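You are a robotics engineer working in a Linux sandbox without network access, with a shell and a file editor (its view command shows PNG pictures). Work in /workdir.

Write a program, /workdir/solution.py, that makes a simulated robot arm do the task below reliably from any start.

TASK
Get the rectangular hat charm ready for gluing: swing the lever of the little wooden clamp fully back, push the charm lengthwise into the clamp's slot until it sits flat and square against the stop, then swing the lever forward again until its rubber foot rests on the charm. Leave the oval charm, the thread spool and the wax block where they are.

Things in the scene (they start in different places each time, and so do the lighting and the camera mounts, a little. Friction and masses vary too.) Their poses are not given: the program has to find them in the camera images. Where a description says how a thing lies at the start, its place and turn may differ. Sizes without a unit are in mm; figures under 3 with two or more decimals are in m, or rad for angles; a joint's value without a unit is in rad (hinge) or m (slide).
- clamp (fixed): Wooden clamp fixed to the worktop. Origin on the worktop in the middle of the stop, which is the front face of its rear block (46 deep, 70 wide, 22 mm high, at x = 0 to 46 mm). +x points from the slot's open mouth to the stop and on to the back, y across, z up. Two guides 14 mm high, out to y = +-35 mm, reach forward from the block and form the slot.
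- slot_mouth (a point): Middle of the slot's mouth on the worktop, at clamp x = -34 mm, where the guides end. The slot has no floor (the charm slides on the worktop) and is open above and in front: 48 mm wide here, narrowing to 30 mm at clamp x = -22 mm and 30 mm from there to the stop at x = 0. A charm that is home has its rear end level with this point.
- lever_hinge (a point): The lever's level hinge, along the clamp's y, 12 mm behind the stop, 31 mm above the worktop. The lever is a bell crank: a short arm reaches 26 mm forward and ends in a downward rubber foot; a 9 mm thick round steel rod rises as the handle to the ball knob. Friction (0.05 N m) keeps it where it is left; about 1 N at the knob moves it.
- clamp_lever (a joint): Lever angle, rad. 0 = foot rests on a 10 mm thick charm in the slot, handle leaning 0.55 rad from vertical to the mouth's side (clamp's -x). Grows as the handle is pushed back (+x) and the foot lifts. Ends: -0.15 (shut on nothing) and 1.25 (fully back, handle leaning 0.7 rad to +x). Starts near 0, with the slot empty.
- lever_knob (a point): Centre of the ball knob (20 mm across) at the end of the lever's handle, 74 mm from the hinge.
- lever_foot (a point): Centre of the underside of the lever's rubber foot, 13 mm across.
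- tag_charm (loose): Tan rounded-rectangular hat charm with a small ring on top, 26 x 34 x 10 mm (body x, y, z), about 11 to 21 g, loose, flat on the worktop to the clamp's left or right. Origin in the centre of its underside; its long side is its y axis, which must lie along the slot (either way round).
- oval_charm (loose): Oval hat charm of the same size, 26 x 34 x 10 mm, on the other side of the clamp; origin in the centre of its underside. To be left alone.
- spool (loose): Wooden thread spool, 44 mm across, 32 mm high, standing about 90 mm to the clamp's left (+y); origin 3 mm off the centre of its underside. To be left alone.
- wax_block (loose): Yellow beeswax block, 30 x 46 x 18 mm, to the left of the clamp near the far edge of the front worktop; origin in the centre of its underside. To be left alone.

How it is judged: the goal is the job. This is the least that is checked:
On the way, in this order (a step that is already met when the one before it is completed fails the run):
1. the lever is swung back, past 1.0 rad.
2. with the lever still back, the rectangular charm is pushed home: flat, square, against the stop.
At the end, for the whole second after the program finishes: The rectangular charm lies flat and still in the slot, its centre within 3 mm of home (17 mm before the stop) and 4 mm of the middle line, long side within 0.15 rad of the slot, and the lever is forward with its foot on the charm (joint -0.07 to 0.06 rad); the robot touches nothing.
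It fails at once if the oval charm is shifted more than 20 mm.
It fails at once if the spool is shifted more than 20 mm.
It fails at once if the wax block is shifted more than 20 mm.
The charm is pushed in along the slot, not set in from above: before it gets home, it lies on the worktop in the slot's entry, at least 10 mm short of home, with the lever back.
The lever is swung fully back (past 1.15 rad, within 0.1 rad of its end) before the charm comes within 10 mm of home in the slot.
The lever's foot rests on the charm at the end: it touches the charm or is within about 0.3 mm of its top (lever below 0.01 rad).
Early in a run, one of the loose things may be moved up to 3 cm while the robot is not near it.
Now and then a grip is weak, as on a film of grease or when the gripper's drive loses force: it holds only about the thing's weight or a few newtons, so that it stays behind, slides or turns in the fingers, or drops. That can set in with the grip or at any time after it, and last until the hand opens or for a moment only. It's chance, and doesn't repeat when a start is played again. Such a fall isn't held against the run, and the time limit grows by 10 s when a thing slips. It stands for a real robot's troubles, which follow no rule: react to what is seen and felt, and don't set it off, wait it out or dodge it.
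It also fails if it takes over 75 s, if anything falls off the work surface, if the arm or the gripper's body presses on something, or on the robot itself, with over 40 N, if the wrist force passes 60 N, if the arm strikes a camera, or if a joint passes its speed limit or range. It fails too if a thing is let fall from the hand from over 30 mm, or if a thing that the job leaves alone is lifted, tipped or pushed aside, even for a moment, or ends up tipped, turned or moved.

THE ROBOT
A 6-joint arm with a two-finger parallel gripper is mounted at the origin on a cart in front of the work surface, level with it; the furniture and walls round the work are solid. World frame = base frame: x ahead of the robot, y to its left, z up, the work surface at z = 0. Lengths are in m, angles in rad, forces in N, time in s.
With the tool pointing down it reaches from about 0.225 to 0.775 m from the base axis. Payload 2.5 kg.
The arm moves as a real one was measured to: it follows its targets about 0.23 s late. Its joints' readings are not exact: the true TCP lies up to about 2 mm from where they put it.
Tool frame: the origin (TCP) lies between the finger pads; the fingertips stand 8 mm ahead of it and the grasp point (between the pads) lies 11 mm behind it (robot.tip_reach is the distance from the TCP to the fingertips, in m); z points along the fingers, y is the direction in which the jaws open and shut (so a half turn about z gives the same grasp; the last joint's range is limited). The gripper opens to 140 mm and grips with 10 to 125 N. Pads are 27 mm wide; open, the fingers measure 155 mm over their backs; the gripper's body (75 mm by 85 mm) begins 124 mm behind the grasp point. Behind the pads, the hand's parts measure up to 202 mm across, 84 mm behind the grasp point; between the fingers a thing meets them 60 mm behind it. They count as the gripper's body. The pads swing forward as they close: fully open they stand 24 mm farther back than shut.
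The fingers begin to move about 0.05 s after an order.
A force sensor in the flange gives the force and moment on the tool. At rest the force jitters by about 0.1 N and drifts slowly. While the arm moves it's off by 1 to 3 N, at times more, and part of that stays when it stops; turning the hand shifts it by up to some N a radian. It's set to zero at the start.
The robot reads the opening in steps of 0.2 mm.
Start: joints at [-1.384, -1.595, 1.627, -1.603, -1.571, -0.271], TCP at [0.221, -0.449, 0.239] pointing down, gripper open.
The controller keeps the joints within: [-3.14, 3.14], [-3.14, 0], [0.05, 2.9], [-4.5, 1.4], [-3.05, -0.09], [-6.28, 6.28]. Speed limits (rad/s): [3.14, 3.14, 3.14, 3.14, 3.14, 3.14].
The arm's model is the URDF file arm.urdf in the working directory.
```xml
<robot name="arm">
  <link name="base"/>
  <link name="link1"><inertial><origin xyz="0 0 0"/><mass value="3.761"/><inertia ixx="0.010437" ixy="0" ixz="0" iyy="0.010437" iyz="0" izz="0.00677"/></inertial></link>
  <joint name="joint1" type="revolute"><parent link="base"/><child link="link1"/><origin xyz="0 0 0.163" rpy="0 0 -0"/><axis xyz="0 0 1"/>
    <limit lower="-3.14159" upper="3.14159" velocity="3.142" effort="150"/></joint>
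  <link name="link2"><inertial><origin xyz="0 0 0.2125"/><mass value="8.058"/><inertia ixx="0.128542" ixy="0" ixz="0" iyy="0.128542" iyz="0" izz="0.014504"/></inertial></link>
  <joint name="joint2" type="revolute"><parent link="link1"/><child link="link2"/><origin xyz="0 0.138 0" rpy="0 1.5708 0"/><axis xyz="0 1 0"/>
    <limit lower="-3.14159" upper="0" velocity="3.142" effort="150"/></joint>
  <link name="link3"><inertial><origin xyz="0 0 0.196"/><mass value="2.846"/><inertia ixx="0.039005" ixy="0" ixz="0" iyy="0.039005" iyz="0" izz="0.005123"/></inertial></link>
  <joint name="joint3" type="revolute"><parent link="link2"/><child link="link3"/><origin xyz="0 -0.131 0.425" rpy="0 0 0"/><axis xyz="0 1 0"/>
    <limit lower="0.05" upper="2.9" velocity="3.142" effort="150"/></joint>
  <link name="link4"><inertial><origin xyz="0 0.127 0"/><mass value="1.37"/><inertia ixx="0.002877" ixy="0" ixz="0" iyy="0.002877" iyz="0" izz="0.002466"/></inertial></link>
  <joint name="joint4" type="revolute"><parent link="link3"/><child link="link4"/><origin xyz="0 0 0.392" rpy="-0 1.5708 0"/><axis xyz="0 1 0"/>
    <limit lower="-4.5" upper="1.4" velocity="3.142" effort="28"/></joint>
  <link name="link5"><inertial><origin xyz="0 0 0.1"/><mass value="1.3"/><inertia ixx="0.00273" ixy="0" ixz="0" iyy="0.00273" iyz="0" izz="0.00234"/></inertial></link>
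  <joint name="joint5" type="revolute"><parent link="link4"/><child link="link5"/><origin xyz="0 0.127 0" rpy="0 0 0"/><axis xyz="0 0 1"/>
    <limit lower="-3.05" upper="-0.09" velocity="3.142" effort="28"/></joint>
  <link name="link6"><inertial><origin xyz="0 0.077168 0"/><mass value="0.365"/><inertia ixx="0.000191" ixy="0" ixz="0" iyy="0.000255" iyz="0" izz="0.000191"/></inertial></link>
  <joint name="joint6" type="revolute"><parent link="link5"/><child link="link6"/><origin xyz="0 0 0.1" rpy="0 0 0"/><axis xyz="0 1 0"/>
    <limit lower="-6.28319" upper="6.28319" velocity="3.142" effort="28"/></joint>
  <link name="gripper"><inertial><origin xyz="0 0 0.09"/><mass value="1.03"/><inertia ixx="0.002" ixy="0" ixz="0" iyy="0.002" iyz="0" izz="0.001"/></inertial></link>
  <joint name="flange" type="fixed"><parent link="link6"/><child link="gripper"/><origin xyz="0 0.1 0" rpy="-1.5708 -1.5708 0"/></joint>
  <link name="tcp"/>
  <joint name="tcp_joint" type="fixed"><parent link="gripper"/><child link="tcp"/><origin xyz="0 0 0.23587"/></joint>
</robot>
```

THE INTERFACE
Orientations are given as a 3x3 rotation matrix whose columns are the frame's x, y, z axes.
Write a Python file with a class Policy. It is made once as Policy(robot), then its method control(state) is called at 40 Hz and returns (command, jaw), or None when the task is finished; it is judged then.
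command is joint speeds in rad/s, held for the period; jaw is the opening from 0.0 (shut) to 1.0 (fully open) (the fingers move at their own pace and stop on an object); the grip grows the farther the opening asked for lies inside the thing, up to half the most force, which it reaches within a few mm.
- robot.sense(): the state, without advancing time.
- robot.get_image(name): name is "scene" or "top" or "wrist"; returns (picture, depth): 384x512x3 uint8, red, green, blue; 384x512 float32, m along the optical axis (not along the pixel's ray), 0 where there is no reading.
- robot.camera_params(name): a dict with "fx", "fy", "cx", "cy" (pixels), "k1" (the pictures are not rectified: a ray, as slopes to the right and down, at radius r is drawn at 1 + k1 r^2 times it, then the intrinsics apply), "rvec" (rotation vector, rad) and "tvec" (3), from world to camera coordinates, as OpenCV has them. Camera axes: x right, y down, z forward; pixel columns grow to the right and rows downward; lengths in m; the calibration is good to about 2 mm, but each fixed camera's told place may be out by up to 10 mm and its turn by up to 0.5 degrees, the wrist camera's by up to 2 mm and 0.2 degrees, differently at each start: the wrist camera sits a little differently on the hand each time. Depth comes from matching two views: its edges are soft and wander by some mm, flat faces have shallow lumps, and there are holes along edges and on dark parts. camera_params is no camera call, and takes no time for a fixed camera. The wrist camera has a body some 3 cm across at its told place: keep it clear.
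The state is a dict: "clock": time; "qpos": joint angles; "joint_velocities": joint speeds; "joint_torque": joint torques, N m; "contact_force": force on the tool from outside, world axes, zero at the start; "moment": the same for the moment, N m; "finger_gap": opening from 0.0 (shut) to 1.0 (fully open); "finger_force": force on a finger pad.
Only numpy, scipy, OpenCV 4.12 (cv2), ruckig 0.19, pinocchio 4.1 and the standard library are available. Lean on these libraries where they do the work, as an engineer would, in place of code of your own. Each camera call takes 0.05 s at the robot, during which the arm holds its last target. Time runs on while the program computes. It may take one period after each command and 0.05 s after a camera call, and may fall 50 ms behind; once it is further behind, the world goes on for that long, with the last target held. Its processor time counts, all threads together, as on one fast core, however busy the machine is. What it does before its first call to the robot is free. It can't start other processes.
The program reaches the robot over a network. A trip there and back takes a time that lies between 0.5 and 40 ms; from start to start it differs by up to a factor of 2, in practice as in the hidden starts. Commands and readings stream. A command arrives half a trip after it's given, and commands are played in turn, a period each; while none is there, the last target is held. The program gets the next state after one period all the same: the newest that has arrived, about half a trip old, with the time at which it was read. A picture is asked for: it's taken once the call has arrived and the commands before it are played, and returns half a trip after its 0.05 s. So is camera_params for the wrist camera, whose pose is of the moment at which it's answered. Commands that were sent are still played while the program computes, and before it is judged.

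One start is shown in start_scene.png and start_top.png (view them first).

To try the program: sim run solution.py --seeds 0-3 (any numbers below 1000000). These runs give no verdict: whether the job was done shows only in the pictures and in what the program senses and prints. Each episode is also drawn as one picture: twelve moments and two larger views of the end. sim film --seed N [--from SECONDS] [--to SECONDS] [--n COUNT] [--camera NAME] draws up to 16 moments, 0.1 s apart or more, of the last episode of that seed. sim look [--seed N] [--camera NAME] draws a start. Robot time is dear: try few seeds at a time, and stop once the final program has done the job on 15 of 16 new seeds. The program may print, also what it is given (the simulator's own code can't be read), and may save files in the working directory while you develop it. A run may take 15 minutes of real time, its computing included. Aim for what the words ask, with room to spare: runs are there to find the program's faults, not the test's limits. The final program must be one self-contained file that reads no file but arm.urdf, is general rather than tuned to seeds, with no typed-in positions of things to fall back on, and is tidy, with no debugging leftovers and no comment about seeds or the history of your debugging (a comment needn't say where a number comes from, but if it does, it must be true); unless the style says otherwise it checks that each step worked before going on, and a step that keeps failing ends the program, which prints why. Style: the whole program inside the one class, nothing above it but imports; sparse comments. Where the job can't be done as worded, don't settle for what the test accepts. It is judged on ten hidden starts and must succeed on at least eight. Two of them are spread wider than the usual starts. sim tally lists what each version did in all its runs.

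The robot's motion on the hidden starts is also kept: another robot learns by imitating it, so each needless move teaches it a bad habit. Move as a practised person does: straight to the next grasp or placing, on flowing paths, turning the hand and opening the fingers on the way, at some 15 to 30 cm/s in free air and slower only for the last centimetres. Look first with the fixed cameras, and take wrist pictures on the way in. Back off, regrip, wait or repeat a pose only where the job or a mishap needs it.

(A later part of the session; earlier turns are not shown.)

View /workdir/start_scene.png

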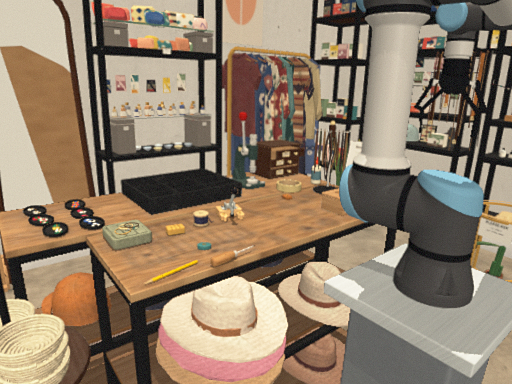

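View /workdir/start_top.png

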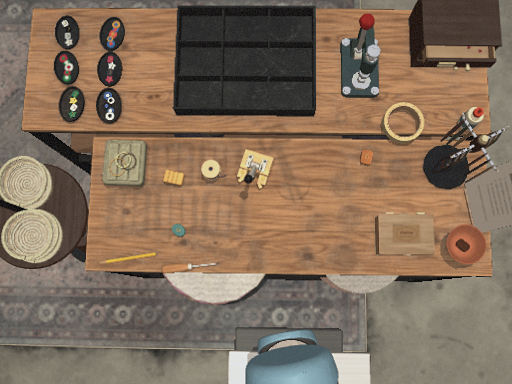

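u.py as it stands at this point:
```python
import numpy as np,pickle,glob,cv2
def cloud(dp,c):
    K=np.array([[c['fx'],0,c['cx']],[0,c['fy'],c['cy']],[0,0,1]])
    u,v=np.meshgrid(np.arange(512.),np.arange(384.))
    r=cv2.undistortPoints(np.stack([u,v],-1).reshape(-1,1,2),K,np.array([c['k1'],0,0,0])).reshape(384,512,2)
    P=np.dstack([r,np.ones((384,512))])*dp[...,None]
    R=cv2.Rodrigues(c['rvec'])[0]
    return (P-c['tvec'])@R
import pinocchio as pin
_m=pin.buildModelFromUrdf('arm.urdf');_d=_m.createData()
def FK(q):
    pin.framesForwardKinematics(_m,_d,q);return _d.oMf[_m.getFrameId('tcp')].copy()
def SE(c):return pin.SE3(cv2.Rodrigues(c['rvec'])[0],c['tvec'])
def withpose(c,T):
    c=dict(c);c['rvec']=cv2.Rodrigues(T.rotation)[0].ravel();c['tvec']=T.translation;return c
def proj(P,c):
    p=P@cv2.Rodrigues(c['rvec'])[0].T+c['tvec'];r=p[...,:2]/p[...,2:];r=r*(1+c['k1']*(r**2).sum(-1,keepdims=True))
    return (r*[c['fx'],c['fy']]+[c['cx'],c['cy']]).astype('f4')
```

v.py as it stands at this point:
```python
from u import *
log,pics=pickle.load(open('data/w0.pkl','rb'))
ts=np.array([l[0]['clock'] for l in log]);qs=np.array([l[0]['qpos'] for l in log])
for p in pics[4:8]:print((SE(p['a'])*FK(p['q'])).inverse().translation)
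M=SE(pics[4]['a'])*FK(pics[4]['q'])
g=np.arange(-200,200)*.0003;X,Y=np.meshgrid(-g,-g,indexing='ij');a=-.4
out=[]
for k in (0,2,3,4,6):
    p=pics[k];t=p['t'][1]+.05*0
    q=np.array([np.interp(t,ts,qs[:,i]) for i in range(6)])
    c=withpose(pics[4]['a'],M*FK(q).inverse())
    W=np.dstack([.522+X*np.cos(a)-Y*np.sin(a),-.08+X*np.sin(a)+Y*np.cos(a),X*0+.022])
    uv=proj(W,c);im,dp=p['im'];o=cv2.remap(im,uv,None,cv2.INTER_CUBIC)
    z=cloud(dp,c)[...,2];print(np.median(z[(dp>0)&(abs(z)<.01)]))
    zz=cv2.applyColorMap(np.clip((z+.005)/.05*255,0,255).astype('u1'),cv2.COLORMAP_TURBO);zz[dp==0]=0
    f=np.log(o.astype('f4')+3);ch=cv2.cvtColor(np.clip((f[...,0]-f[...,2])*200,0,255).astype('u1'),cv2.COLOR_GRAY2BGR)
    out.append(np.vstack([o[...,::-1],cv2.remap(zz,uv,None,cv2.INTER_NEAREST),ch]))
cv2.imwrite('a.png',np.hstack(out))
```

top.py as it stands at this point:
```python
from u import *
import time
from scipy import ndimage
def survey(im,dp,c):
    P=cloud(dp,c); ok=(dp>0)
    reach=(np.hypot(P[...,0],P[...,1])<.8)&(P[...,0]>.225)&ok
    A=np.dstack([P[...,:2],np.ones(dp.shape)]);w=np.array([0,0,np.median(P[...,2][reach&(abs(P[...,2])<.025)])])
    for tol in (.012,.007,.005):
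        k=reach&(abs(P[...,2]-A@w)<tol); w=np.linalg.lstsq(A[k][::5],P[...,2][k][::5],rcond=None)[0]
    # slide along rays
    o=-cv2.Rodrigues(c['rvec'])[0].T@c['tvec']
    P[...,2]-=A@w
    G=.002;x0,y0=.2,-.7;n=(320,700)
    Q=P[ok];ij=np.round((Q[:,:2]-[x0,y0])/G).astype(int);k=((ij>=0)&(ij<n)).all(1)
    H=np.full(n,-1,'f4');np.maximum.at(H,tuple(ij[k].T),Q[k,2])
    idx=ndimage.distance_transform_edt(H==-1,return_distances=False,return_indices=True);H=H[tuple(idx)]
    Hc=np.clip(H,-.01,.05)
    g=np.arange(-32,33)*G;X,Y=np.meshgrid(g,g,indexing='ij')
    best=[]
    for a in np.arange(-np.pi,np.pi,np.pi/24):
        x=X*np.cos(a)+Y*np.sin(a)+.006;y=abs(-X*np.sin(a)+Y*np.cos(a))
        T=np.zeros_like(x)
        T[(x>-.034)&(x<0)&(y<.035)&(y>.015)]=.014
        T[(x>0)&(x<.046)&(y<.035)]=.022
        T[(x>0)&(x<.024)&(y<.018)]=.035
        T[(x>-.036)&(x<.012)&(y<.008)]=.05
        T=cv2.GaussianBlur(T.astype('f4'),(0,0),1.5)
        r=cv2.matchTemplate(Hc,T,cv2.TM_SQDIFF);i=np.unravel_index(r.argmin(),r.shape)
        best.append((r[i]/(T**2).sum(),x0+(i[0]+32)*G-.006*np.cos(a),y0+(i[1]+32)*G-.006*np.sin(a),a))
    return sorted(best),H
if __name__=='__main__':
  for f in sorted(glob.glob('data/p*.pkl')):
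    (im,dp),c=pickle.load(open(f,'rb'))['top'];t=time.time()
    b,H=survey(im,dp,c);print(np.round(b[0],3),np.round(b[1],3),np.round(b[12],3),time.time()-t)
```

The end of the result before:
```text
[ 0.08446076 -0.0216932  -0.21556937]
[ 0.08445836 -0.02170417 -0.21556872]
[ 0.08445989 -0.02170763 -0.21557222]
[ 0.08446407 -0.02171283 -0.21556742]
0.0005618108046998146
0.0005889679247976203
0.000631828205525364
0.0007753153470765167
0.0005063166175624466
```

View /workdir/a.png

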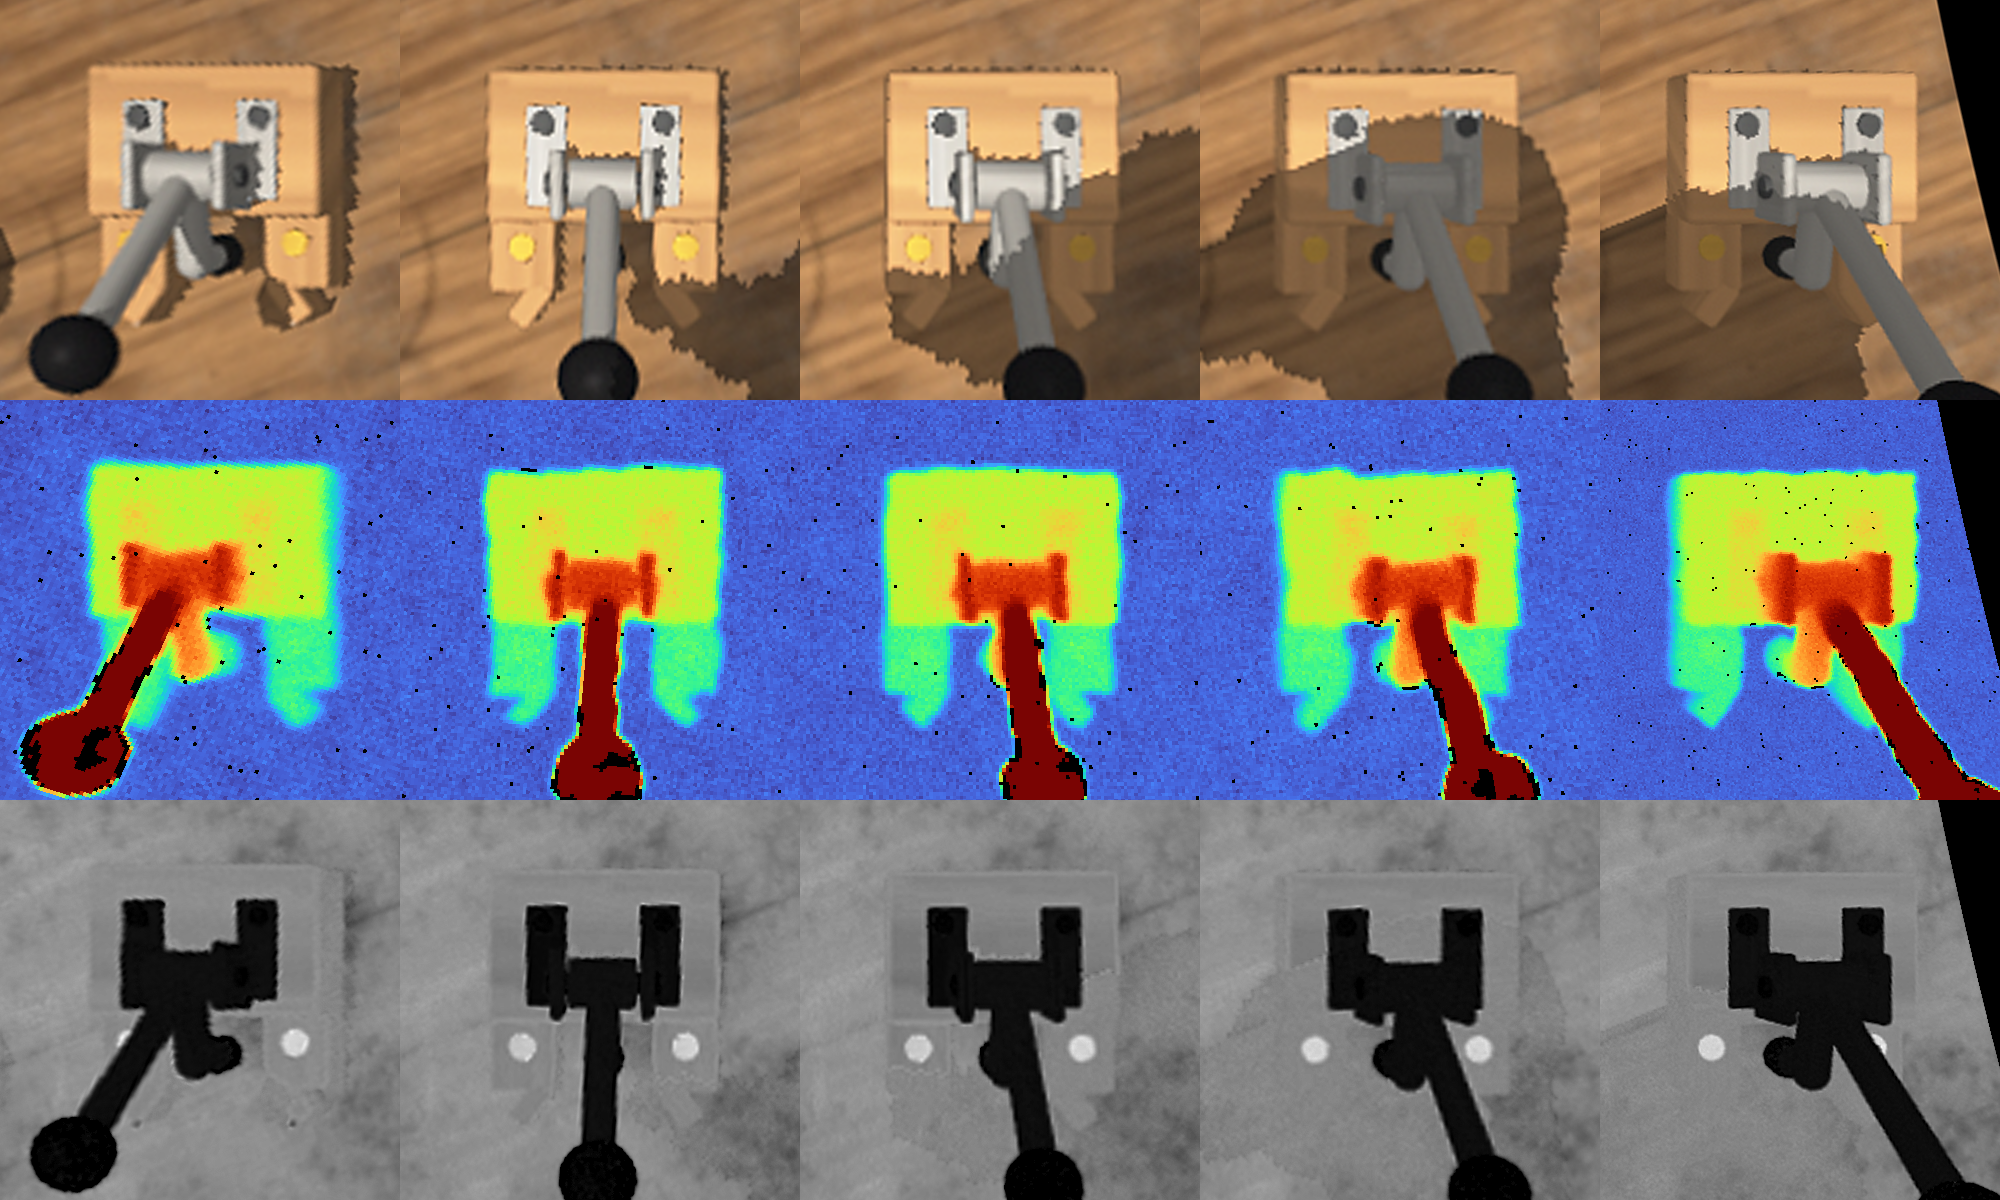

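```bash
cd /workdir; cat > v.py <<'E'
from u import *
import time
from scipy import ndimage,optimize
log,pics=pickle.load(open('data/w0.pkl','rb'))
ts=np.array([l[0]['clock'] for l in log]);qs=np.array([l[0]['qpos'] for l in log])
M=SE(pics[4]['a'])*FK(pics[4]['q'])
for k in (4,12):
    im,dp=pics[k]['im'];P=cloud(dp,withpose(pics[4]['a'],M))
    ok=(dp>0)&(dp<.24)&(cv2.dilate(dp,np.ones((3,3)))-cv2.erode(dp,np.ones((3,3)))<.005);P=P[ok]*1000;h=8-P[:,2]
    for z in range(-10,150,10):
        s=P[(h>=z)&(h<z+10)]
        if len(s)>5:print(k,z,len(s),np.percentile(s[:,0],[50,99]).round(1),np.percentile(s[:,1],[.5,99.5]).round(1))
print([(round(l[0]['clock'],2),round(l[0]['finger_gap']*140)) for l in log[:70:4]])
g=np.arange(-160,161)*.0005;X,Y=np.meshgrid(g,g,indexing='ij');y=abs(Y)
T=np.zeros_like(X)
T[(X>-.022)&(X<0)&(y<.035)&(y>.015)]=.014
u=-(X+.022)*.8+(y-.015)*.6;v=(X+.022)*.6+(y-.015)*.8
T[(u>0)&(u<.015)&(v>0)&(v<.006)]=.014
T[(X>=0)&(X<.046)&(y<.035)]=.022
Ts=[ndimage.gaussian_filter(T,s) for s in (10,2.5)]
for k,p in enumerate(pics[:8]):
    t=p['t'][2 if k<4 else 3]-.05
    q=np.array([np.interp(t,ts,qs[:,i]) for i in range(6)])
    c=withpose(pics[4]['a'],M*FK(q).inverse());P=cloud(p['im'][1],c)[p['im'][1]>0]
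    x=np.array([.515,-.07,-.3,0]);t0=time.time()
    for S,n in zip(Ts,(1200,4000)):
        Q=P[(np.hypot(*(P[:,:2]-x[:2]).T)<.072)&(P[:,2]<.027)];Q=Q[::max(1,len(Q)//n)]
        def res(x):
            d=Q[:,:2]-x[:2];c,s=np.cos(x[2]),np.sin(x[2])
            return Q[:,2]-x[3]-ndimage.map_coordinates(S,(np.array([[c,s],[-s,c]])@d.T)/.0005+160,order=1)
        r=optimize.least_squares(res,x,loss='soft_l1',f_scale=.003,x_scale=[1,1,30,1],max_nfev=12,xtol=1e-4,ftol=1e-4);x=r.x
    print(k,(x*[1000,1000,1,1000]).round(3),np.mean(abs(r.fun)<.003).round(3),time.time()-t0)
E
python3 v.py
```

```text
4 10 43 [13.2 13.7] [-6.   4.8]
4 20 118 [13.3 13.7] [-6.3  5.1]
4 30 107 [12.9 13.5] [-6.3  5.3]
4 40 117 [12.7 13.4] [-7.1 11.3]
4 50 14 [ 9.7 13.5] [-3.5 11.8]
4 60 115 [11.6 18.7] [-12.6   6.5]
4 70 775 [11.5 18.5] [-29.2  26. ]
4 80 1725 [11.  12.8] [-31.6  31.5]
4 90 1327 [11.2 12.3] [-34.9  34.5]
4 100 2095 [10.9 12.3] [-37.7  37.9]
4 110 2657 [10.9 12.3] [-40.3  40.3]
4 120 3672 [10.8 12.3] [-44.2  44.2]
4 130 2606 [11.  16.6] [-47.9  48. ]
4 140 2722 [16.  17.4] [-49.1  48.9]
12 10 35 [12.8 13.6] [-28.5  26.8]
12 20 24 [12.8 13.3] [-25.4  28. ]
12 30 75 [13.  13.8] [-28.4  27.7]
12 40 117 [12.9 13.6] [-28.8  26.9]
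12 50 47 [12.5 13.5] [-27.9  26.7]
12 60 290 [ 5.1 13.9] [22.2 28.7]
12 70 734 [12.  18.8] [-45.   45.1]
12 80 1707 [10.4 12.7] [-52.   52.2]
12 90 1139 [11.3 12.4] [-53.   53.2]
12 100 2126 [11.  12.3] [-54.2  53.5]
12 110 2416 [11.  12.3] [-54.8  53.9]
12 120 2984 [11.1 12.5] [-55.7  55.5]
12 130 2545 [11.  16.2] [-56.4  55.9]
12 140 2144 [16.  17.5] [-56.4  50.9]
[(0.0, 140), (0.1, 130), (0.2, 105), (0.3, 80), (0.4, 55), (0.5, 30), (0.6, 5), (0.7, 0), (0.8, 0), (0.9, 0), (1.0, 0), (1.1, 0), (1.2, 0), (1.3, 0), (1.4, 0), (1.5, 0), (1.6, 0), (1.7, 0)]
0 [ 5.17775e+02 -7.89620e+01 -3.96000e-01  8.25000e-01] 0.902 0.04736042022705078
1 [ 5.16497e+02 -7.85050e+01 -3.97000e-01  7.80000e-01] 0.926 0.03777766227722168
2 [ 5.15789e+02 -7.84760e+01 -3.95000e-01  8.61000e-01] 0.943 0.031162261962890625
3 [ 5.16213e+02 -7.72320e+01 -4.05000e-01  7.54000e-01] 0.94 0.0389406681060791
4 [ 5.14483e+02 -7.84210e+01 -3.89000e-01  1.10000e+00] 0.926 0.034372568130493164
5 [ 5.14942e+02 -7.79420e+01 -4.05000e-01  9.74000e-01] 0.922 0.037138938903808594
6 [ 5.1542e+02 -7.8068e+01 -3.9500e-01  8.4700e-01] 0.91 0.037760257720947266
7 [ 5.15401e+02 -7.81610e+01 -4.05000e-01  7.41000e-01] 0.905 0.039414405822753906
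```

```bash
cd /workdir; cat > solution.py <<'E'
import itertools
from collections import deque

import cv2
import numpy as np
import pinocchio as pin
from scipy import ndimage, optimize
from scipy.spatial.distance import cdist


class Policy:
    """Swings the clamp's lever back, pushes the charm home and closes the lever on it.

    A hand pose is (x, y, z, yaw) of the fingertips, tool pointing down. A leg of a
    path is (pose, speed, radius of the corner at its end).
    """

    class Mishap(Exception):
        pass

    DT = 0.025
    LEAD = 0.10  # targets run this far ahead, which cancels part of the arm's lag
    FAST, SWING, NEAR, CREEP = 0.28, 0.15, 0.07, 0.007
    ACCEL = 0.7
    YAW_ARM = 0.14  # path length that a radian of turning counts for
    TOUCH, BUMP = 3.5, 15.0
    FEEL = 0.005  # a stop is felt for within this distance of where it was seen

    STROKE, PAD, FINGER = 0.140, 0.0135, 0.0075  # PAD is half a pad's width
    TIP_Z, CARRY_Z, LOOK_Z, HOVER_Z = 0.0035, 0.020, 0.075, 0.115
    PUSH_GAP, GRIP_SHIFT = 0.005, 0.005

    WIDTH, LENGTH, THICK = 0.026, 0.034, 0.010
    MOUTH = -0.034
    HINGE_X, HINGE_Z, HANDLE, KNOB, LEAN, BACK = 0.012, 0.031, 0.074, 0.010, 0.55, 1.25

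    def __init__(self, robot):
        self.model = pin.buildModelFromUrdf("arm.urdf")
        self.data = self.model.createData()
        self.tcp = self.model.getFrameId("tcp")
        self.build_clamp_models()
        self.robot = robot
        self.tip = np.array([0.0, 0.0, robot.tip_reach])
        self.state = robot.sense()
        self.q = np.array(self.state["qpos"])
        self.pose = self.hand()
        self.start = self.pose.copy()
        self.velocity = np.zeros(4)
        self.gap = self.STROKE
        self.grip = None
        self.forces = deque(maxlen=12)
        self.rays, self.cameras = {}, {}
        for name in ("top", "wrist"):
            self.load_camera(name)
        self.mount = self.tool(self.q).actInv(self.cameras["wrist"])
        self.top_shift = np.zeros(2)
        self.floor = 0.0
        self.clamp = self.charm = None
        self.charm_outline = None
        self.things = self.near_things = np.empty((0, 3))
        self.job = self.run()

    def control(self, state):
        self.state = state
        self.forces.append(np.array(state["contact_force"]))
        try:
            next(self.job)
        except StopIteration:
            return None
        goal = self.solve(self.pose + self.LEAD * self.velocity)
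        speeds = (goal - self.q) / self.DT
        speeds /= max(1.0, np.abs(speeds).max() / 2.4)
        self.q = self.q + speeds * self.DT
        return speeds, self.gap / self.STROKE

    # The job

    def run(self):
        for step, tries in ((self.survey, 3), (self.open_lever, 3), (self.load_charm, 5), (self.close_lever, 3)):
            for attempt in range(tries):
                try:
                    yield from step(attempt > 0)
                    break
                except self.Mishap as mishap:
                    reason = f"{step.__name__}: {mishap}"
                    print(reason)
                    yield from self.get_clear()
            else:
                print(f"Giving up after {tries} tries at {reason}")
                yield from self.settle()
                return
        print("The charm is home and clamped.")

    def survey(self, again):
        picture, points, valid = self.top_view()
        self.clamp = self.find_clamp(points[valid])
        if not self.find_charm(picture, points, valid, 0.0):
            raise self.Mishap("the charm is not in sight")
        self.things = self.top_things(points, valid, np.inf)
        yield

    def open_lever(self, again):
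        self.gap = 0.0
        if again:
            yield from self.move([(self.at(-0.085, 0, self.HOVER_Z), self.FAST, 0)])
            yield from self.settle()
        else:
            yield from self.move([(self.at(-0.085, 0, 0.092), self.FAST, 0.03),
                                  (self.at(-0.055, 0, 0.090), self.SWING, 0)], leave=0.055)
        rough = self.clamp[:2].copy()
        self.fit_clamp(*self.wrist_view()[1:])
        shift = self.clamp[:2] - rough
        self.top_shift += shift
        self.charm[:2] += shift
        self.things[:, :2] += shift
        legs = [(self.at(-0.080, 0, 0.090), self.FAST, 0.02)]
        yield from self.swing(legs, -0.1, self.BACK)

    def load_charm(self, again):
        if again:
            yield from self.find_again()
        else:
            grasp = self.choose_grasp(-np.inf)[0]
            yield from self.move([(self.at(0.025, 0, self.HOVER_Z), self.FAST, 0.03),
                                  (self.lifted(grasp, self.HOVER_Z), self.FAST, 0.06),
                                  (self.lifted(grasp, 0.025), self.FAST, 0)],
                                 leave=0.05, gap_after=(0.03, self.WIDTH + 0.024))
            expected = self.charm.copy()
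            seen = self.look_for_charm()
            if not seen or np.linalg.norm(self.charm[:2] - expected[:2]) > 0.02:
                yield from self.find_again()
        if not self.in_entry():
            grasp, width = self.choose_grasp()
            if width == self.LENGTH:
                yield from self.bring(grasp, width, -0.095)
                yield from self.find_again()
                grasp, width = self.choose_grasp()
            yield from self.bring(grasp, width, self.MOUTH - 0.019)
            yield from self.move([(self.at(self.MOUTH - 0.045, 0, self.TIP_Z), self.SWING, 0)])
            picture, points, valid = self.wrist_view()
            self.fit_clamp(points, valid)
            self.find_charm(picture, points, valid, self.table_level(points, valid), self.pose)
            if not self.in_entry():
                raise self.Mishap("the charm does not lie straight before the slot")
        yield from self.push_home()

    def close_lever(self, again):
        self.gap = 0.0
        behind = self.knob_pose(self.BACK, -1)
        behind[:3] += 0.008 * self.forward()
        top = self.HOVER_Z + 0.003
        legs = [(self.lifted(self.pose, top) if again else self.at(0.005, 0, top), self.FAST, 0.04),
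                (self.lifted(behind, top), self.FAST, 0.018), (behind, self.SWING, 0.006)]
        if not again:
            legs.insert(0, (self.at(self.MOUTH - 0.022, 0, 0.075), self.FAST, 0.03))
        yield from self.swing(legs, self.BACK - 0.1, 0.0)
        away = self.pose + np.append(0.012 * self.forward(), 0)
        yield from self.move([(away, self.SWING, 0.008), (self.lifted(away, 0.13), self.FAST, 0)])

    def swing(self, legs, first, last):
        """Pushes the knob along its arc with the side of the shut fingers until the lever stops."""
        side = np.sign(last - first)
        margin = side * self.FEEL / (self.HANDLE * np.cos(last - self.LEAN))
        arc = [(self.knob_pose(a, side), self.SWING, 0.02) for a in np.linspace(first, last - margin, 9)]
        yield from self.press(legs + arc, self.knob_pose(last, side), side * self.forward(), "the lever")

    def bring(self, grasp, width, x):
        """Picks the charm up and sets it down with the fingers at x on the slot's middle line."""
        self.gap = width + 0.016
        above = self.lifted(grasp, min(0.04, self.pose[2]))
        yield from self.move([(above, self.FAST, 0.015), (self.lifted(grasp, 0.016), self.SWING, 0.005),
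                              (grasp, self.NEAR, 0)])
        yield from self.settle()
        self.gap = width - 0.0025
        yield
        _, points, valid = self.top_view()
        self.things = np.vstack([self.things, self.top_things(points, valid, 0.05)])
        turn = np.pi / 2 * np.sign(self.wrap(grasp[3] - self.clamp[3])) if width == self.LENGTH else 0.0
        landing = self.at(x - 0.006, 0, self.TIP_Z + 0.0005, turn)
        legs = self.carry_legs(grasp, landing)
        for _ in range(30):
            yield
            if self.state["finger_force"] > 2.0:
                break
        yield from self.wait(0.05)
        self.grip = self.state["finger_gap"] * self.STROKE
        if abs(self.grip - width) > 0.002 or self.state["finger_force"] < 0.05:
            self.grip = None
            raise self.Mishap("the fingers have not caught the charm")
        legs += [(self.lifted(landing, 0.011), self.NEAR, 0.004), (landing, 0.025, 0.002),
                 (landing + np.append(0.006 * self.forward(), 0), 0.04, 0)]
        yield from self.move(legs, feel=(0.018, np.array([0.0, 0.0, -1.0])))
        yield from self.release()

    def push_home(self):
        rear = self.local(self.charm_outline)[:, 0].min()
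        behind = min(rear, self.MOUTH) - self.PAD - 0.003
        here = self.local(self.pose)
        legs = []
        if here[2] > 0.02:
            self.gap = self.PUSH_GAP
            behind = min(behind - 0.003, self.MOUTH - 0.02)
            legs = [(self.at(behind, 0, max(here[2], self.LOOK_Z)), self.FAST, 0.015),
                    (self.at(behind, 0, 0.015), self.SWING, 0.005), (self.at(behind, 0, self.TIP_Z), self.NEAR, 0.002)]
        else:
            if here[0] > behind + 0.002:
                yield from self.move([(self.at(behind, 0, self.TIP_Z), self.NEAR, 0)])
                yield from self.settle()
            self.gap = self.PUSH_GAP
            yield from self.wait(0.05)
        home = self.MOUTH - self.PAD
        legs.append((self.at(home - self.FEEL, 0, self.TIP_Z), 0.05, 0.002))
        yield from self.press(legs, self.at(home, 0, self.TIP_Z), self.forward(), "the charm")
        yield from self.move([(self.at(home - 0.007, 0, self.TIP_Z + 0.002), self.NEAR, 0.005),
                              (self.at(self.MOUTH - 0.022, 0, 0.075), self.FAST, 0)], leave=0.045)
        picture, points, valid = self.wrist_view()
        self.find_charm(picture, points, valid, self.table_level(points, valid), self.at(-0.017, 0, 0))
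        if self.charm_outline is None or abs(self.local(self.charm_outline)[:, 0].min() - self.MOUTH) > 0.003:
            raise self.Mishap("the charm's rear end is not level with the slot's mouth")

    def find_again(self):
        """Looks from above where the charm was last known to be, then wider, then with the top camera."""
        for reach in ("close", "wide", "top", "close"):
            if reach == "top":
                yield from self.move([(self.start, self.FAST, 0)])
                yield from self.settle()
                if not self.find_charm(*self.top_view(), 0.0):
                    break
                continue
            view = self.choose_grasp(-np.inf)[0]
            view[:2] -= (0.012 if reach == "close" else 0.04) * self.heading(view[3])
            if abs(self.local(self.charm)[1]) < 0.02 and self.local(self.charm)[0] > -0.06:
                view = self.at(-0.065, 0, 0)
            far = np.linalg.norm(view[:2] - self.pose[:2]) > 0.06
            by_lever = np.linalg.norm(view[:2] - self.knob_pose(self.BACK, 0)[:2]) < 0.11
            height = 0.16 if reach == "wide" else self.HOVER_Z if far or by_lever else self.LOOK_Z
            legs = [(self.lifted(self.pose, height), self.FAST, 0.03)] if self.pose[2] < height - 0.02 else []
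            yield from self.move(legs + [(self.lifted(view, height), self.FAST, 0)],
                                 gap_after=(0.02, self.WIDTH + 0.024))
            if self.look_for_charm() or self.in_entry():
                return
        raise self.Mishap("the charm is not in sight")

    def release(self):
        self.gap, self.grip = self.grip + 0.009, None
        self.charm[:2] = self.pose[:2]
        self.charm[3] = self.pose[3] + (np.pi / 2 if self.gap > self.LENGTH + 0.005 else 0.0)
        yield from self.wait(0.15)

    def get_clear(self):
        """After a mishap: puts down what is still held and backs the fingers off what they met."""
        if self.grip is not None:
            try:
                yield from self.move([(self.lifted(self.pose, self.TIP_Z), 0.025, 0)],
                                     feel=(np.inf, np.array([0.0, 0.0, -1.0])))
                yield from self.release()
            except self.Mishap:
                self.grip = None
        elif self.gap > self.PUSH_GAP:
            self.gap = min(self.STROKE, self.state["finger_gap"] * self.STROKE + 0.008)
        if self.pose[2] < self.HOVER_Z and self.gap == 0.0:
            try:
                yield from self.move([(self.lifted(self.pose, self.HOVER_Z + 0.003), self.SWING, 0)])
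            except self.Mishap as mishap:
                print(f"get_clear: {mishap}")
        yield from self.wait(0.1)

    # Where to put the hand

    @staticmethod
    def wrap(angle):
        return (angle + np.pi) % (2 * np.pi) - np.pi

    @staticmethod
    def heading(yaw):
        return np.array([np.cos(yaw), np.sin(yaw)])

    def forward(self):
        return np.append(self.heading(self.clamp[3]), 0.0)

    def at(self, x, y, z, turn=0.0):
        """The hand pose for a place given in the clamp's frame."""
        yaw = self.clamp[3]
        xy = self.clamp[:2] + x * self.heading(yaw) + y * self.heading(yaw + np.pi / 2)
        return np.array([*xy, z + self.floor, yaw + turn])

    def local(self, points, frame=None):
        frame = self.clamp if frame is None else frame
        c, s = self.heading(frame[3])
        return (points[..., :3] - frame[:3]) @ np.array([[c, -s, 0], [s, c, 0], [0, 0, 1]])

    def lifted(self, pose, z):
        return np.array([pose[0], pose[1], z + self.floor, pose[3]])

    def knob_pose(self, angle, side):
        """Fingers against the knob, just below its middle, pushing it back (side 1) or forward (-1)."""
        x = self.HINGE_X + self.HANDLE * np.sin(angle - self.LEAN)
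        z = self.HINGE_Z + self.HANDLE * np.cos(angle - self.LEAN)
        return self.at(x - side * (self.KNOB + self.PAD), 0, z - 0.0045)

    def in_entry(self):
        if self.charm_outline is None:
            return False
        x, y, _ = self.local(self.charm_outline).T
        if x.min() > -0.05:
            return x.min() < -0.025 and np.abs(y).max() < 0.021
        skew = self.wrap(2 * (self.charm[3] - self.clamp[3])) / 2
        return x.min() > -0.085 and abs(y.max() + y.min()) / 2 < 0.006 and abs(skew) < 0.25

    def obstacles(self):
        seen = np.vstack([self.things[np.linalg.norm(self.things[:, :2] - self.at(0.006, 0, 0)[:2], axis=1) > 0.062],
                          self.near_things])
        seen = seen[(np.linalg.norm(seen[:, :2] - self.charm[:2], axis=1) > 0.026) | (seen[:, 2] > 0.017)]
        c, s = self.heading(self.clamp[3])
        clamp = self.clamp_points @ np.array([[c, s, 0], [-s, c, 0], [0, 0, 1]]) + self.clamp[:3]
        return np.vstack([seen, clamp])

    def room(self, points, pose, gap):
        """Least level distance from the points to the hand as it comes down to the pose."""
        x, y, z = self.local(points, pose).T
        parts = ((0.0, 0.0, self.PAD, gap / 2 + self.FINGER, -0.01), (0.0, 0.0, 0.020, gap / 2 + 0.034, 0.058),
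                 (0.0, 0.0, 0.043, 0.070, 0.125), (*self.mount.translation[:2] * [1, -1], 0.03, 0.04, 0.185))
        return min(np.maximum(np.abs(x - cx) - hx, np.abs(y - cy) - hy)[z > low].min(initial=1.0)
                   for cx, cy, hx, hy, low in parts)

    def choose_grasp(self, least=0.0):
        """The grasp with room that needs least turning: across the charm, or failing that along it."""
        points = self.obstacles()
        options = []
        for quarter, shift in itertools.product(range(4), (self.GRIP_SHIFT, 0.011)):
            yaw = self.clamp[3] + self.wrap(self.charm[3] + quarter * np.pi / 2 - self.clamp[3])
            width = self.LENGTH if quarter % 2 else self.WIDTH
            pose = np.array([*(self.charm[:2] - shift * self.heading(yaw)), self.TIP_Z + self.floor, yaw])
            room = self.room(points, pose, width + 0.016)
            cost = (abs(yaw - self.clamp[3]) + abs(yaw - self.pose[3])) / 2 + 100 * shift
            cost += 4 * (quarter % 2) + 1000 * max(0.0, 0.008 - room)
            options.append((cost, room, pose, width))
        _, room, pose, width = min(options, key=lambda option: option[0])
        if room < least:
            raise self.Mishap("there is no room for the fingers round the charm")
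        return pose, width

    def carry_legs(self, start, end):
        """A low curve round the things in the way, or over them where that is shorter."""
        chord = end[:2] - start[:2]
        span = np.linalg.norm(chord)
        across = np.array([-chord[1], chord[0]]) / max(span, 1e-6)
        points = self.obstacles()
        points = points[(points[:, 2] > 0.015)
                        & (np.linalg.norm(points[:, :2] - start[:2] - chord / 2, axis=1) < span / 2 + 0.15)]
        points = points[np.argsort(-points[:, 2])]
        points = points[np.unique(np.round(points[:, :2] / 0.007) @ [1, 1000], return_index=True)[1]]
        u = np.linspace(0, 1, max(5, int(span / 0.015)))[:, None]
        berth = np.minimum(0.042, 0.028 + 0.4 * span * np.minimum(u, 1 - u))
        best = (np.inf, None, None)
        for a, b in itertools.product((0, -0.035, 0.035, -0.07, 0.07, -0.12, 0.12), repeat=2):
            xy = start[:2] + u * chord + 3 * u * (1 - u) * ((1 - u) * a + u * b) * across
            cost = np.linalg.norm(np.diff(xy, axis=0), axis=1).sum() + 0.1 * abs(a - b)
            if cost > best[0]:
                continue
            distance = cdist(xy, points[:, :2])
            height = max((points[(distance < radius).any(axis=0), 2] + rise).max(initial=self.CARRY_Z)
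                         for radius, rise in ((berth, 0.010), (0.058, -0.055), (0.09, -0.125)))
            cost += 3 * (height - self.CARRY_Z)
            if cost < best[0]:
                best = (cost, xy, height)
        _, xy, height = best
        keep = np.unique(np.linspace(0, len(u) - 1, max(3, int(span / 0.035))).round().astype(int))
        z = height + self.TIP_Z + self.floor
        return [(np.array([*xy[i], z, start[3] + u[i, 0] * (end[3] - start[3])]), self.FAST,
                 0.03 if 0 < i < len(u) - 1 else 0.010) for i in keep]

    # Motion

    def tool(self, q):
        pin.framesForwardKinematics(self.model, self.data, np.asarray(q))
        return self.data.oMf[self.tcp].copy()

    def hand(self):
        tool = self.tool(self.state["qpos"])
        return np.append(tool.act(self.tip), np.arctan2(tool.rotation[1, 0], tool.rotation[0, 0]))

    def solve(self, pose):
        c, s = self.heading(pose[3])
        goal = pin.SE3(np.array([[c, s, 0], [s, -c, 0], [0, 0, -1.0]]), pose[:3] + self.tip)
        q = self.q.copy()
        for _ in range(3):
            error = pin.log(self.tool(q).actInv(goal)).vector
            jacobian = pin.computeFrameJacobian(self.model, self.data, q, self.tcp)
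            q += jacobian.T @ np.linalg.solve(jacobian @ jacobian.T + 1e-5 * np.eye(6), error)
        return np.clip(q, self.model.lowerPositionLimit + 0.03, self.model.upperPositionLimit - 0.03)

    def plan(self, legs):
        """Rounds the corners and times the path; returns a pose and the distance gone for each period."""
        scale = np.array([1, 1, 1, self.YAW_ARM])
        knots, limits, radii = [self.pose * scale], [], []
        for pose, speed, radius in legs:
            if np.linalg.norm(pose * scale - knots[-1]) > 2e-4:
                knots.append(pose * scale)
                limits.append(speed)
                radii.append(radius)
        if not limits:
            return self.pose[None], np.zeros(1)
        lengths = np.linalg.norm(np.diff(knots, axis=0), axis=1)
        along = np.diff(knots, axis=0) / lengths[:, None]
        path, caps = [knots[0]], [limits[0]]
        for i, corner in enumerate(knots[1:]):
            last = i == len(limits) - 1
            radius = 0.0 if last else min(radii[i], lengths[i] / 2, lengths[i + 1] / 2)
            entry = corner - radius * along[i]
            count = int(np.linalg.norm(entry - path[-1]) / 4e-4 + 0.9) + last
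            path += list(np.linspace(path[-1], entry, count + 1)[1:])
            caps += [limits[i]] * count
            if radius > 0:
                u = np.linspace(0, 1, int(radius / 2e-4) + 3)[1:, None]
                path += list((1 - u) ** 2 * entry + 2 * u * (1 - u) * corner + u ** 2 * (corner + radius * along[i + 1]))
                caps += list(np.where(u[:, 0] < 0.5, limits[i], limits[i + 1]))
        path = np.array(path)
        steps = np.linalg.norm(np.diff(path, axis=0), axis=1) + 1e-9
        s = np.append(0, np.cumsum(steps))
        bend = np.linalg.norm(np.diff(np.diff(path, axis=0) / steps[:, None], axis=0), axis=1) / steps[1:]
        v2 = np.square(caps)
        v2[1:-1] = np.minimum(v2[1:-1], self.ACCEL / (bend + 1e-9))
        v2[0], v2[-1] = max(0.0, self.velocity * scale @ along[0]) ** 2, 0.0
        ramp = 2 * self.ACCEL * s
        v2 = np.minimum(np.minimum.accumulate(v2 - ramp) + ramp, np.minimum.accumulate((v2 + ramp)[::-1])[::-1] - ramp)
        v = np.sqrt(np.maximum(v2, 0))
        t = np.append(0, np.cumsum(2 * steps / (v[1:] + v[:-1] + 1e-9)))
        gone = np.interp(np.arange(self.DT, t[-1] + self.DT, self.DT), t, s)
        return np.column_stack([np.interp(gone, s, column) for column in path.T]) / scale, gone

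    def move(self, legs, leave=0.0, feel=None, gap_after=None):
        """Follows the legs, and returns whether it stopped on a touch.

        leave: returns, still moving, this far before the end.
        feel: (distance, direction): over that last distance, stops on meeting something in that direction.
        gap_after: (distance, gap): sets the fingers after that distance.
        """
        poses, gone = self.plan(legs)
        rest = None
        for pose, distance in zip(poses, gone):
            self.velocity, self.pose = (pose - self.pose) / self.DT, pose
            if gap_after and distance > min(gap_after[0], gone[-1] / 2):
                self.gap = gap_after[1]
            yield
            self.check_grip()
            forces = np.array(self.forces)
            if feel and gone[-1] - distance < feel[0]:
                rest = forces[-5:].mean(axis=0) if rest is None else rest
                if (rest - forces[-2:].mean(axis=0)) @ feel[1] > self.TOUCH:
                    self.halt()
                    return True
            change = forces[-1] - forces[0]
            if np.linalg.norm(change) > self.BUMP and np.linalg.norm(forces[-1]) > np.linalg.norm(forces[0]):
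                self.halt()
                self.pose[:3] += 0.003 * change / np.linalg.norm(change)
                raise self.Mishap("the hand bumped into something")
            if gone[-1] - distance < leave:
                return False
        self.velocity = np.zeros(4)
        return False

    def press(self, legs, stop, direction, what):
        """Follows the legs, then creeps on until the stop is felt where it should be."""
        beyond = stop + np.append((self.FEEL + 0.001) * direction, 0)
        legs = legs + [(stop, self.CREEP, 0.002), (beyond, self.CREEP, 0)]
        touched = yield from self.move(legs, feel=(2 * self.FEEL, direction))
        if not touched:
            self.pose[:3] -= 0.004 * direction
            raise self.Mishap(f"{what} met no stop")
        self.pose[:3] -= 0.001 * direction
        yield
        if (stop - self.pose)[:3] @ direction > self.FEEL:
            raise self.Mishap(f"{what} stuck short of its stop")

    def check_grip(self):
        if self.grip is not None and self.state["finger_gap"] * self.STROKE < self.grip - 0.001 \
                and self.state["finger_force"] < 0.05:
            self.grip = None
            hand = self.hand()
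            self.charm[:2] = hand[:2]
            self.charm[3] = hand[3]
            self.velocity = np.zeros(4)
            raise self.Mishap("the charm slipped from the fingers")

    def halt(self):
        hand = self.hand()
        hand[3] = self.pose[3] + self.wrap(hand[3] - self.pose[3])
        self.pose, self.velocity = hand, np.zeros(4)

    def wait(self, seconds):
        self.velocity = np.zeros(4)
        for _ in range(round(seconds / self.DT)):
            yield

    def settle(self):
        self.velocity = np.zeros(4)
        for _ in range(20):
            if np.linalg.norm(self.hand()[:3] - self.pose[:3]) < 0.002:
                return
            yield

    # Vision

    def load_camera(self, name):
        p = self.robot.camera_params(name)
        matrix = np.array([[p["fx"], 0, p["cx"]], [0, p["fy"], p["cy"]], [0, 0, 1]])
        pixels = np.dstack(np.meshgrid(np.arange(512.0), np.arange(384.0))).reshape(-1, 1, 2)
        slopes = cv2.undistortPoints(pixels, matrix, np.array([p["k1"], 0, 0, 0])).reshape(384, 512, 2)
        self.rays[name] = np.dstack([slopes, np.ones((384, 512))]).astype(np.float32)
        self.cameras[name] = pin.SE3(cv2.Rodrigues(np.array(p["rvec"]))[0], np.array(p["tvec"])).inverse()

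    def cloud(self, name, depth, camera):
        self.view = (self.rays[name], camera)
        return cv2.transform(self.rays[name] * depth[..., None], camera.homogeneous[:3])

    def top_view(self):
        """Picture, world points and their validity, with the camera's pose levelled on the worktop."""
        picture, depth = self.robot.get_image("top")
        valid = depth > 0
        depth = cv2.medianBlur(depth, 3)
        camera = self.cameras["top"]
        points = self.cloud("top", depth, camera)[::3, ::3].reshape(-1, 3)
        points = points[(np.abs(points[:, 2]) < 0.03) & (points[:, 0] > 0.25) & (np.hypot(*points[:, :2].T) < 0.8)]
        design = np.column_stack([points[:, :2] - camera.translation[:2], np.ones(len(points))])
        plane = np.array([0, 0, np.median(points[:, 2])])
        for tolerance in (0.012, 0.007, 0.005):
            flat = np.abs(points[:, 2] - design @ plane) < tolerance
            plane = np.linalg.lstsq(design[flat], points[flat, 2], rcond=None)[0]
        level = pin.exp3(np.array([-plane[1], plane[0], 0.0]))
        camera = pin.SE3(level @ camera.rotation, camera.translation + [*self.top_shift, -plane[2]])
        return picture, self.cloud("top", depth, camera), valid & (depth > 0)

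    def wrist_view(self):
        before = self.robot.sense()
        picture, depth = self.robot.get_image("wrist")
        after = self.robot.sense()
        span = max(after["clock"] - before["clock"], 0.05)
        share = np.clip(1 - 0.047 / span, 0, 1)
        q = (1 - share) * np.array(before["qpos"]) + share * np.array(after["qpos"])
        return picture, self.cloud("wrist", depth, self.tool(q) * self.mount), depth > 0

    @staticmethod
    def table_level(points, valid):
        z = points[::4, ::4, 2][valid[::4, ::4]]
        z = z[np.abs(z) < 0.006]
        return float(np.median(z)) if len(z) else 0.0

    def top_things(self, points, valid, highest):
        """Points on what stands on the worktop, leaving out anything higher than given and its rim."""
        z = points[..., 2]
        tall = cv2.dilate(np.uint8(valid & (z > highest)), np.ones((9, 9), np.uint8)) > 0
        raised = cv2.morphologyEx(np.uint8(valid & ~tall & (z > 0.012)), cv2.MORPH_OPEN, np.ones((3, 3), np.uint8))
        found = points[::2, ::2][raised[::2, ::2] > 0]
        found = found[(found[:, 0] > 0.28) & (found[:, 2] < 0.35) & (np.hypot(*found[:, :2].T) < 0.92)]
        return found[np.linalg.norm(found[:, :2] - self.charm[:2], axis=1) > 0.03].astype(float)

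    def build_clamp_models(self):
        def heights(x, y):
            y = np.abs(y)
            flare, thick = -0.8 * (x + 0.022) + 0.6 * (y - 0.015), 0.6 * (x + 0.022) + 0.8 * (y - 0.015)
            guide = (x > -0.022) & (x < 0) & (y > 0.015) & (y < 0.035)
            guide |= (flare > 0) & (flare < 0.015) & (thick > 0) & (thick < 0.006)
            return np.where((x >= 0) & (x < 0.046) & (y < 0.035), 0.022, np.where(guide, 0.014, 0.0))

        def grid(count, cell):
            return np.meshgrid(*[np.arange(-count, count + 1) * cell] * 2, indexing="ij")

        self.reliefs = [ndimage.gaussian_filter(heights(*grid(180, 0.0005)), blur) for blur in (10, 2.5)]
        self.templates = []
        u, v = grid(63, 0.001)
        for yaw in np.arange(-np.pi, np.pi, np.pi / 24):
            x, y = u * np.cos(yaw) + v * np.sin(yaw), v * np.cos(yaw) - u * np.sin(yaw)
            relief = heights(x, y)
            relief[(x > 0) & (x < 0.024) & (np.abs(y) < 0.018)] = 0.035
            relief[(x > -0.036) & (x < 0.012) & (np.abs(y) < 0.008)] = 0.05
            self.templates.append((yaw, np.float32(ndimage.gaussian_filter(relief, 3)[::3, ::3])))
        x, y = grid(23, 0.002)
        z = heights(x, y)
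        lean = np.array([np.sin(self.BACK - self.LEAN), 0, np.cos(self.BACK - self.LEAN)])
        hinge = np.array([self.HINGE_X, 0, self.HINGE_Z])
        rod = [hinge + r * lean for r in np.arange(0, self.HANDLE, 0.008)]
        ring = np.array([[np.cos(a), np.sin(a), 0.6] for a in np.arange(0, 2 * np.pi, 0.5)])
        self.clamp_points = np.vstack([np.dstack([x, y, z])[z > 0], rod, hinge + self.HANDLE * lean + self.KNOB * ring,
                                       [-0.013, 0, 0.055] + 0.007 * ring])

    def find_clamp(self, points):
        """Matches the clamp's relief to a height map of everything in reach."""
        cell, corner, shape = 0.003, np.array([0.22, -0.6]), (200, 400)
        index = np.round((points[:, :2] - corner) / cell).astype(int)
        inside = ((index >= 0) & (index < shape)).all(axis=1)
        heights = np.full(shape, -np.inf, np.float32)
        heights[tuple(index[inside].T)] = points[inside, 2]
        nearest = ndimage.distance_transform_edt(np.isinf(heights), return_distances=False, return_indices=True)
        heights = np.clip(heights[tuple(nearest)], -0.01, 0.05)
        best = (np.inf, None)
        for yaw, template in self.templates:
            misfit = cv2.matchTemplate(heights, template, cv2.TM_SQDIFF) / np.square(template).sum()
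            place = np.unravel_index(misfit.argmin(), misfit.shape)
            if misfit[place] < best[0]:
                best = (misfit[place], np.array([*(corner + (np.array(place) + len(template) // 2) * cell), 0, yaw]))
        if best[0] > 0.33:
            raise self.Mishap("the clamp is not in sight")
        return best[1]

    def fit_clamp(self, points, valid):
        """Refines the clamp's pose on wrist depth."""
        points = points[valid & (points[..., 2] < 0.027) & (np.abs(points[..., 0] - self.clamp[0]) < 0.09)
                        & (np.abs(points[..., 1] - self.clamp[1]) < 0.09)]
        pose = self.clamp.copy()
        for relief, radius, count in zip(self.reliefs, (0.07, 0.058), (900, 3000)):
            x, y, z = self.local(points, pose).T
            charm = (x < 0) & (np.abs(y) < 0.013) & (z > 0.004) & (relief is self.reliefs[-1])
            near = points[(np.hypot(x - 0.006, y) < radius) & ~charm]
            if len(near) < 500:
                raise self.Mishap("the wrist camera does not see the clamp")
            near = near[::len(near) // count + 1]

            def misfit(candidate):
                p = self.local(near, candidate)
                return p[:, 2] - ndimage.map_coordinates(relief, p[:, :2].T / 0.0005 + len(relief) // 2, order=1)

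            fit = optimize.least_squares(misfit, pose, loss="soft_l1", f_scale=0.003, x_scale=[1, 1, 1, 30],
                                         max_nfev=12, xtol=1e-4, ftol=1e-3)
            pose = fit.x
        if np.mean(np.abs(fit.fun) < 0.003) < 0.75:
            raise self.Mishap("the clamp does not fit what the wrist camera sees")
        self.floor = pose[2] / 2  # the joints say 0, and they are about as good as the camera
        self.clamp = np.array([pose[0], pose[1], 0.0, pose[3]])

    def look_for_charm(self):
        picture, points, valid = self.wrist_view()
        level = self.table_level(points, valid)
        self.floor = level / 2
        z = np.where(valid, points[..., 2] - level, 1.0).astype(np.float32)
        smooth = cv2.morphologyEx(z, cv2.MORPH_GRADIENT, np.ones((3, 3), np.uint8)) < 0.004
        raised = smooth & (z > 0.006) & (z < min(self.pose[2], 0.075) - 0.01)
        self.near_things = points[::3, ::3][raised[::3, ::3]] - [0, 0, level]
        return self.find_charm(picture, points, valid, level, self.charm)

    def find_charm(self, picture, points, valid, level, near=None):
        """Looks for a low patch redder than the wood; returns whether all of the charm was seen.

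        If only a part shows close to `near`, its outline is kept.
        """
        z = points[..., 2] - level
        red, green, blue = cv2.split(cv2.log(cv2.GaussianBlur(np.float32(picture), (3, 3), 0.7) + 1))
        warm, yellow = red - green, green - blue
        wood = (valid & (np.abs(z) < 0.005))[::4, ::4]
        tan = np.minimum(warm - np.median(warm[::4, ::4][wood]), yellow - np.median(yellow[::4, ::4][wood]))
        mask = np.uint8((tan > 0.10) & (red > np.log(35)))
        mask = cv2.morphologyEx(mask, cv2.MORPH_OPEN, np.ones((2, 2), np.uint8), anchor=(0, 0))
        rays, camera = self.view
        whole, parts = [], []
        for contour in cv2.findContours(mask, cv2.RETR_EXTERNAL, cv2.CHAIN_APPROX_NONE)[0]:
            if cv2.contourArea(contour) < 40:
                continue
            inside = (cv2.drawContours(np.zeros_like(mask), [contour], 0, 1, -1) > 0) & valid
            if not inside.any() or not 0.003 < np.median(z[inside]) < 0.017:
                continue
            sight = rays[contour[:, 0, 1], contour[:, 0, 0]] @ camera.rotation.T
            reach = (level + 0.7 * self.THICK - camera.translation[2]) / sight[:, 2:]
            outline = camera.translation + reach * sight
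            centre, size, angle = cv2.minAreaRect(np.float32(outline[:, :2]))
            size = np.array(size) + reach.mean() * (rays[0, 1, 0] - rays[0, 0, 0])
            pose = np.array([*centre, 0.0, np.radians(angle) + (np.pi / 2 if size[1] > size[0] else 0.0)])
            excess = np.sort(size) - [self.WIDTH, self.LENGTH]
            distance = 0.0 if near is None else np.linalg.norm(pose[:2] - near[:2])
            if np.hypot(*centre) > 0.8 or distance > 0.25 or excess.max() > 0.009:
                continue
            if excess.min() > (-0.006 if near is None else -0.003):
                whole.append((np.abs(excess).sum() - 0.05 * np.median(tan[inside]), pose, outline))
            elif near is not None and distance < 0.06 and size.prod() > 1.2e-4:
                parts.append((-size.prod(), pose, outline))
        self.charm_outline = None
        if whole or parts:
            _, self.charm, self.charm_outline = min(whole or parts, key=lambda found: found[0])
        return bool(whole)
E
cat > dev_tail.py <<'E'

import pickle, time, os
_Base = Policy
class Policy(_Base):
    def __init__(s, robot):
        s.log=[]; s.pics=[]; s.ev=[]
        super().__init__(robot)
    def note(s,*a):
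        t=' '.join(str(np.round(x,4)) if not isinstance(x,str) else x for x in a)
        s.ev.append(f"{s.state['clock']:.2f} {t}"); print(s.ev[-1])
    def wrist_view(s):
        r=super().wrist_view(); s.pics.append((s.state['clock'],'w',r,s.view[1].homogeneous,s.clamp.copy())); return r
    def top_view(s):
        r=super().top_view(); s.pics.append((s.state['clock'],'t',r,s.view[1].homogeneous,None)); return r
    def find_clamp(s,p):
        r=super().find_clamp(p); s.note('top clamp',r); return r
    def fit_clamp(s,*a):
        t=time.process_time(); super().fit_clamp(*a); s.note('fit',s.clamp,'floor',s.floor,'cpu',time.process_time()-t)
    def find_charm(s,*a):
        r=super().find_charm(*a)
        l=None if s.charm_outline is None else s.local(s.charm_outline)
        s.note('charm',str(r),'-' if l is None else s.charm,'' if l is None else f'x {l[:,0].min():.4f} y {l[:,1].min():.4f} {l[:,1].max():.4f} fl {s.floor:.4f}'); return r
    def press(s,legs,stop,d,what):
        yield from super().press(legs,stop,d,what)
        s.note('press',what,'past mm',1000*((s.pose-stop)[:3]@d)+1)
    def carry_legs(s,a,b):
        r=super().carry_legs(a,b); s.note('carry z',r[0][0][2],'room',s.room(s.obstacles(),a,.042)); return r
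    def control(s,st):
        r=super().control(st)
        s.log.append((dict(st),s.pose.copy(),s.hand(),s.gap))
        if r is None:
            n=f"data/r_{time.time():.3f}.pkl"; print(n)
            pickle.dump((s.log,s.pics,s.clamp,s.ev),open(n,'wb'))
        return r
E
cat > go.sh <<'E'
cat solution.py dev_tail.py > dev.py; sim run dev.py --seeds $1
E
cat > t.py <<'E'
import pickle,glob,numpy as np,time
from solution import Policy
class R:
    tip_reach=.008
    def __init__(s,d):s.d=d
    def sense(s):return s.d['st']
    def get_image(s,n):return s.d[n][0]
    def camera_params(s,n):return s.d[n][1]
for f in sorted(glob.glob('data/p*.pkl')):
    p=Policy(R(pickle.load(open(f,'rb'))));t=time.time();list(p.survey(False));t1=time.time()
    g,w=p.choose_grasp();l=p.carry_legs(g,p.at(-.059,0,.004))
    print(p.clamp.round(3),p.charm.round(3),len(p.things),g.round(3),w,l[0][0][2],round(t1-t,3),round(time.time()-t1,3))
E
python3 t.py
```

```text
[ 0.559 -0.009  0.    -0.393] [0.559 0.278 0.    2.175] 4581 [ 0.556  0.283  0.004 -0.966] 0.026 0.03454156091809273 0.198 0.019
[0.448 0.201 0.    0.393] [ 0.585 -0.143  0.     0.631] 4948 [ 0.581 -0.146  0.004  0.631] 0.026 0.0235 0.174 0.009
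[ 0.559 -0.027  0.     0.262] [0.444 0.346 0.    2.163] 4854 [ 0.441  0.35   0.004 -0.978] 0.026 0.0235 0.182 0.017
[ 0.526 -0.081  0.    -0.393] [0.455 0.372 0.    0.802] 4749 [0.452 0.368 0.004 0.802] 0.026 0.0235 0.148 0.014
[ 0.487  0.03   0.    -0.131] [0.545 0.236 0.    0.451] 4685 [0.541 0.234 0.004 0.451] 0.026 0.0235 0.158 0.021
[ 0.526 -0.03   0.    -0.262] [ 0.548 -0.138  0.     1.537] 4982 [ 0.548 -0.133  0.004 -1.605] 0.026 0.0235 0.164 0.014
```

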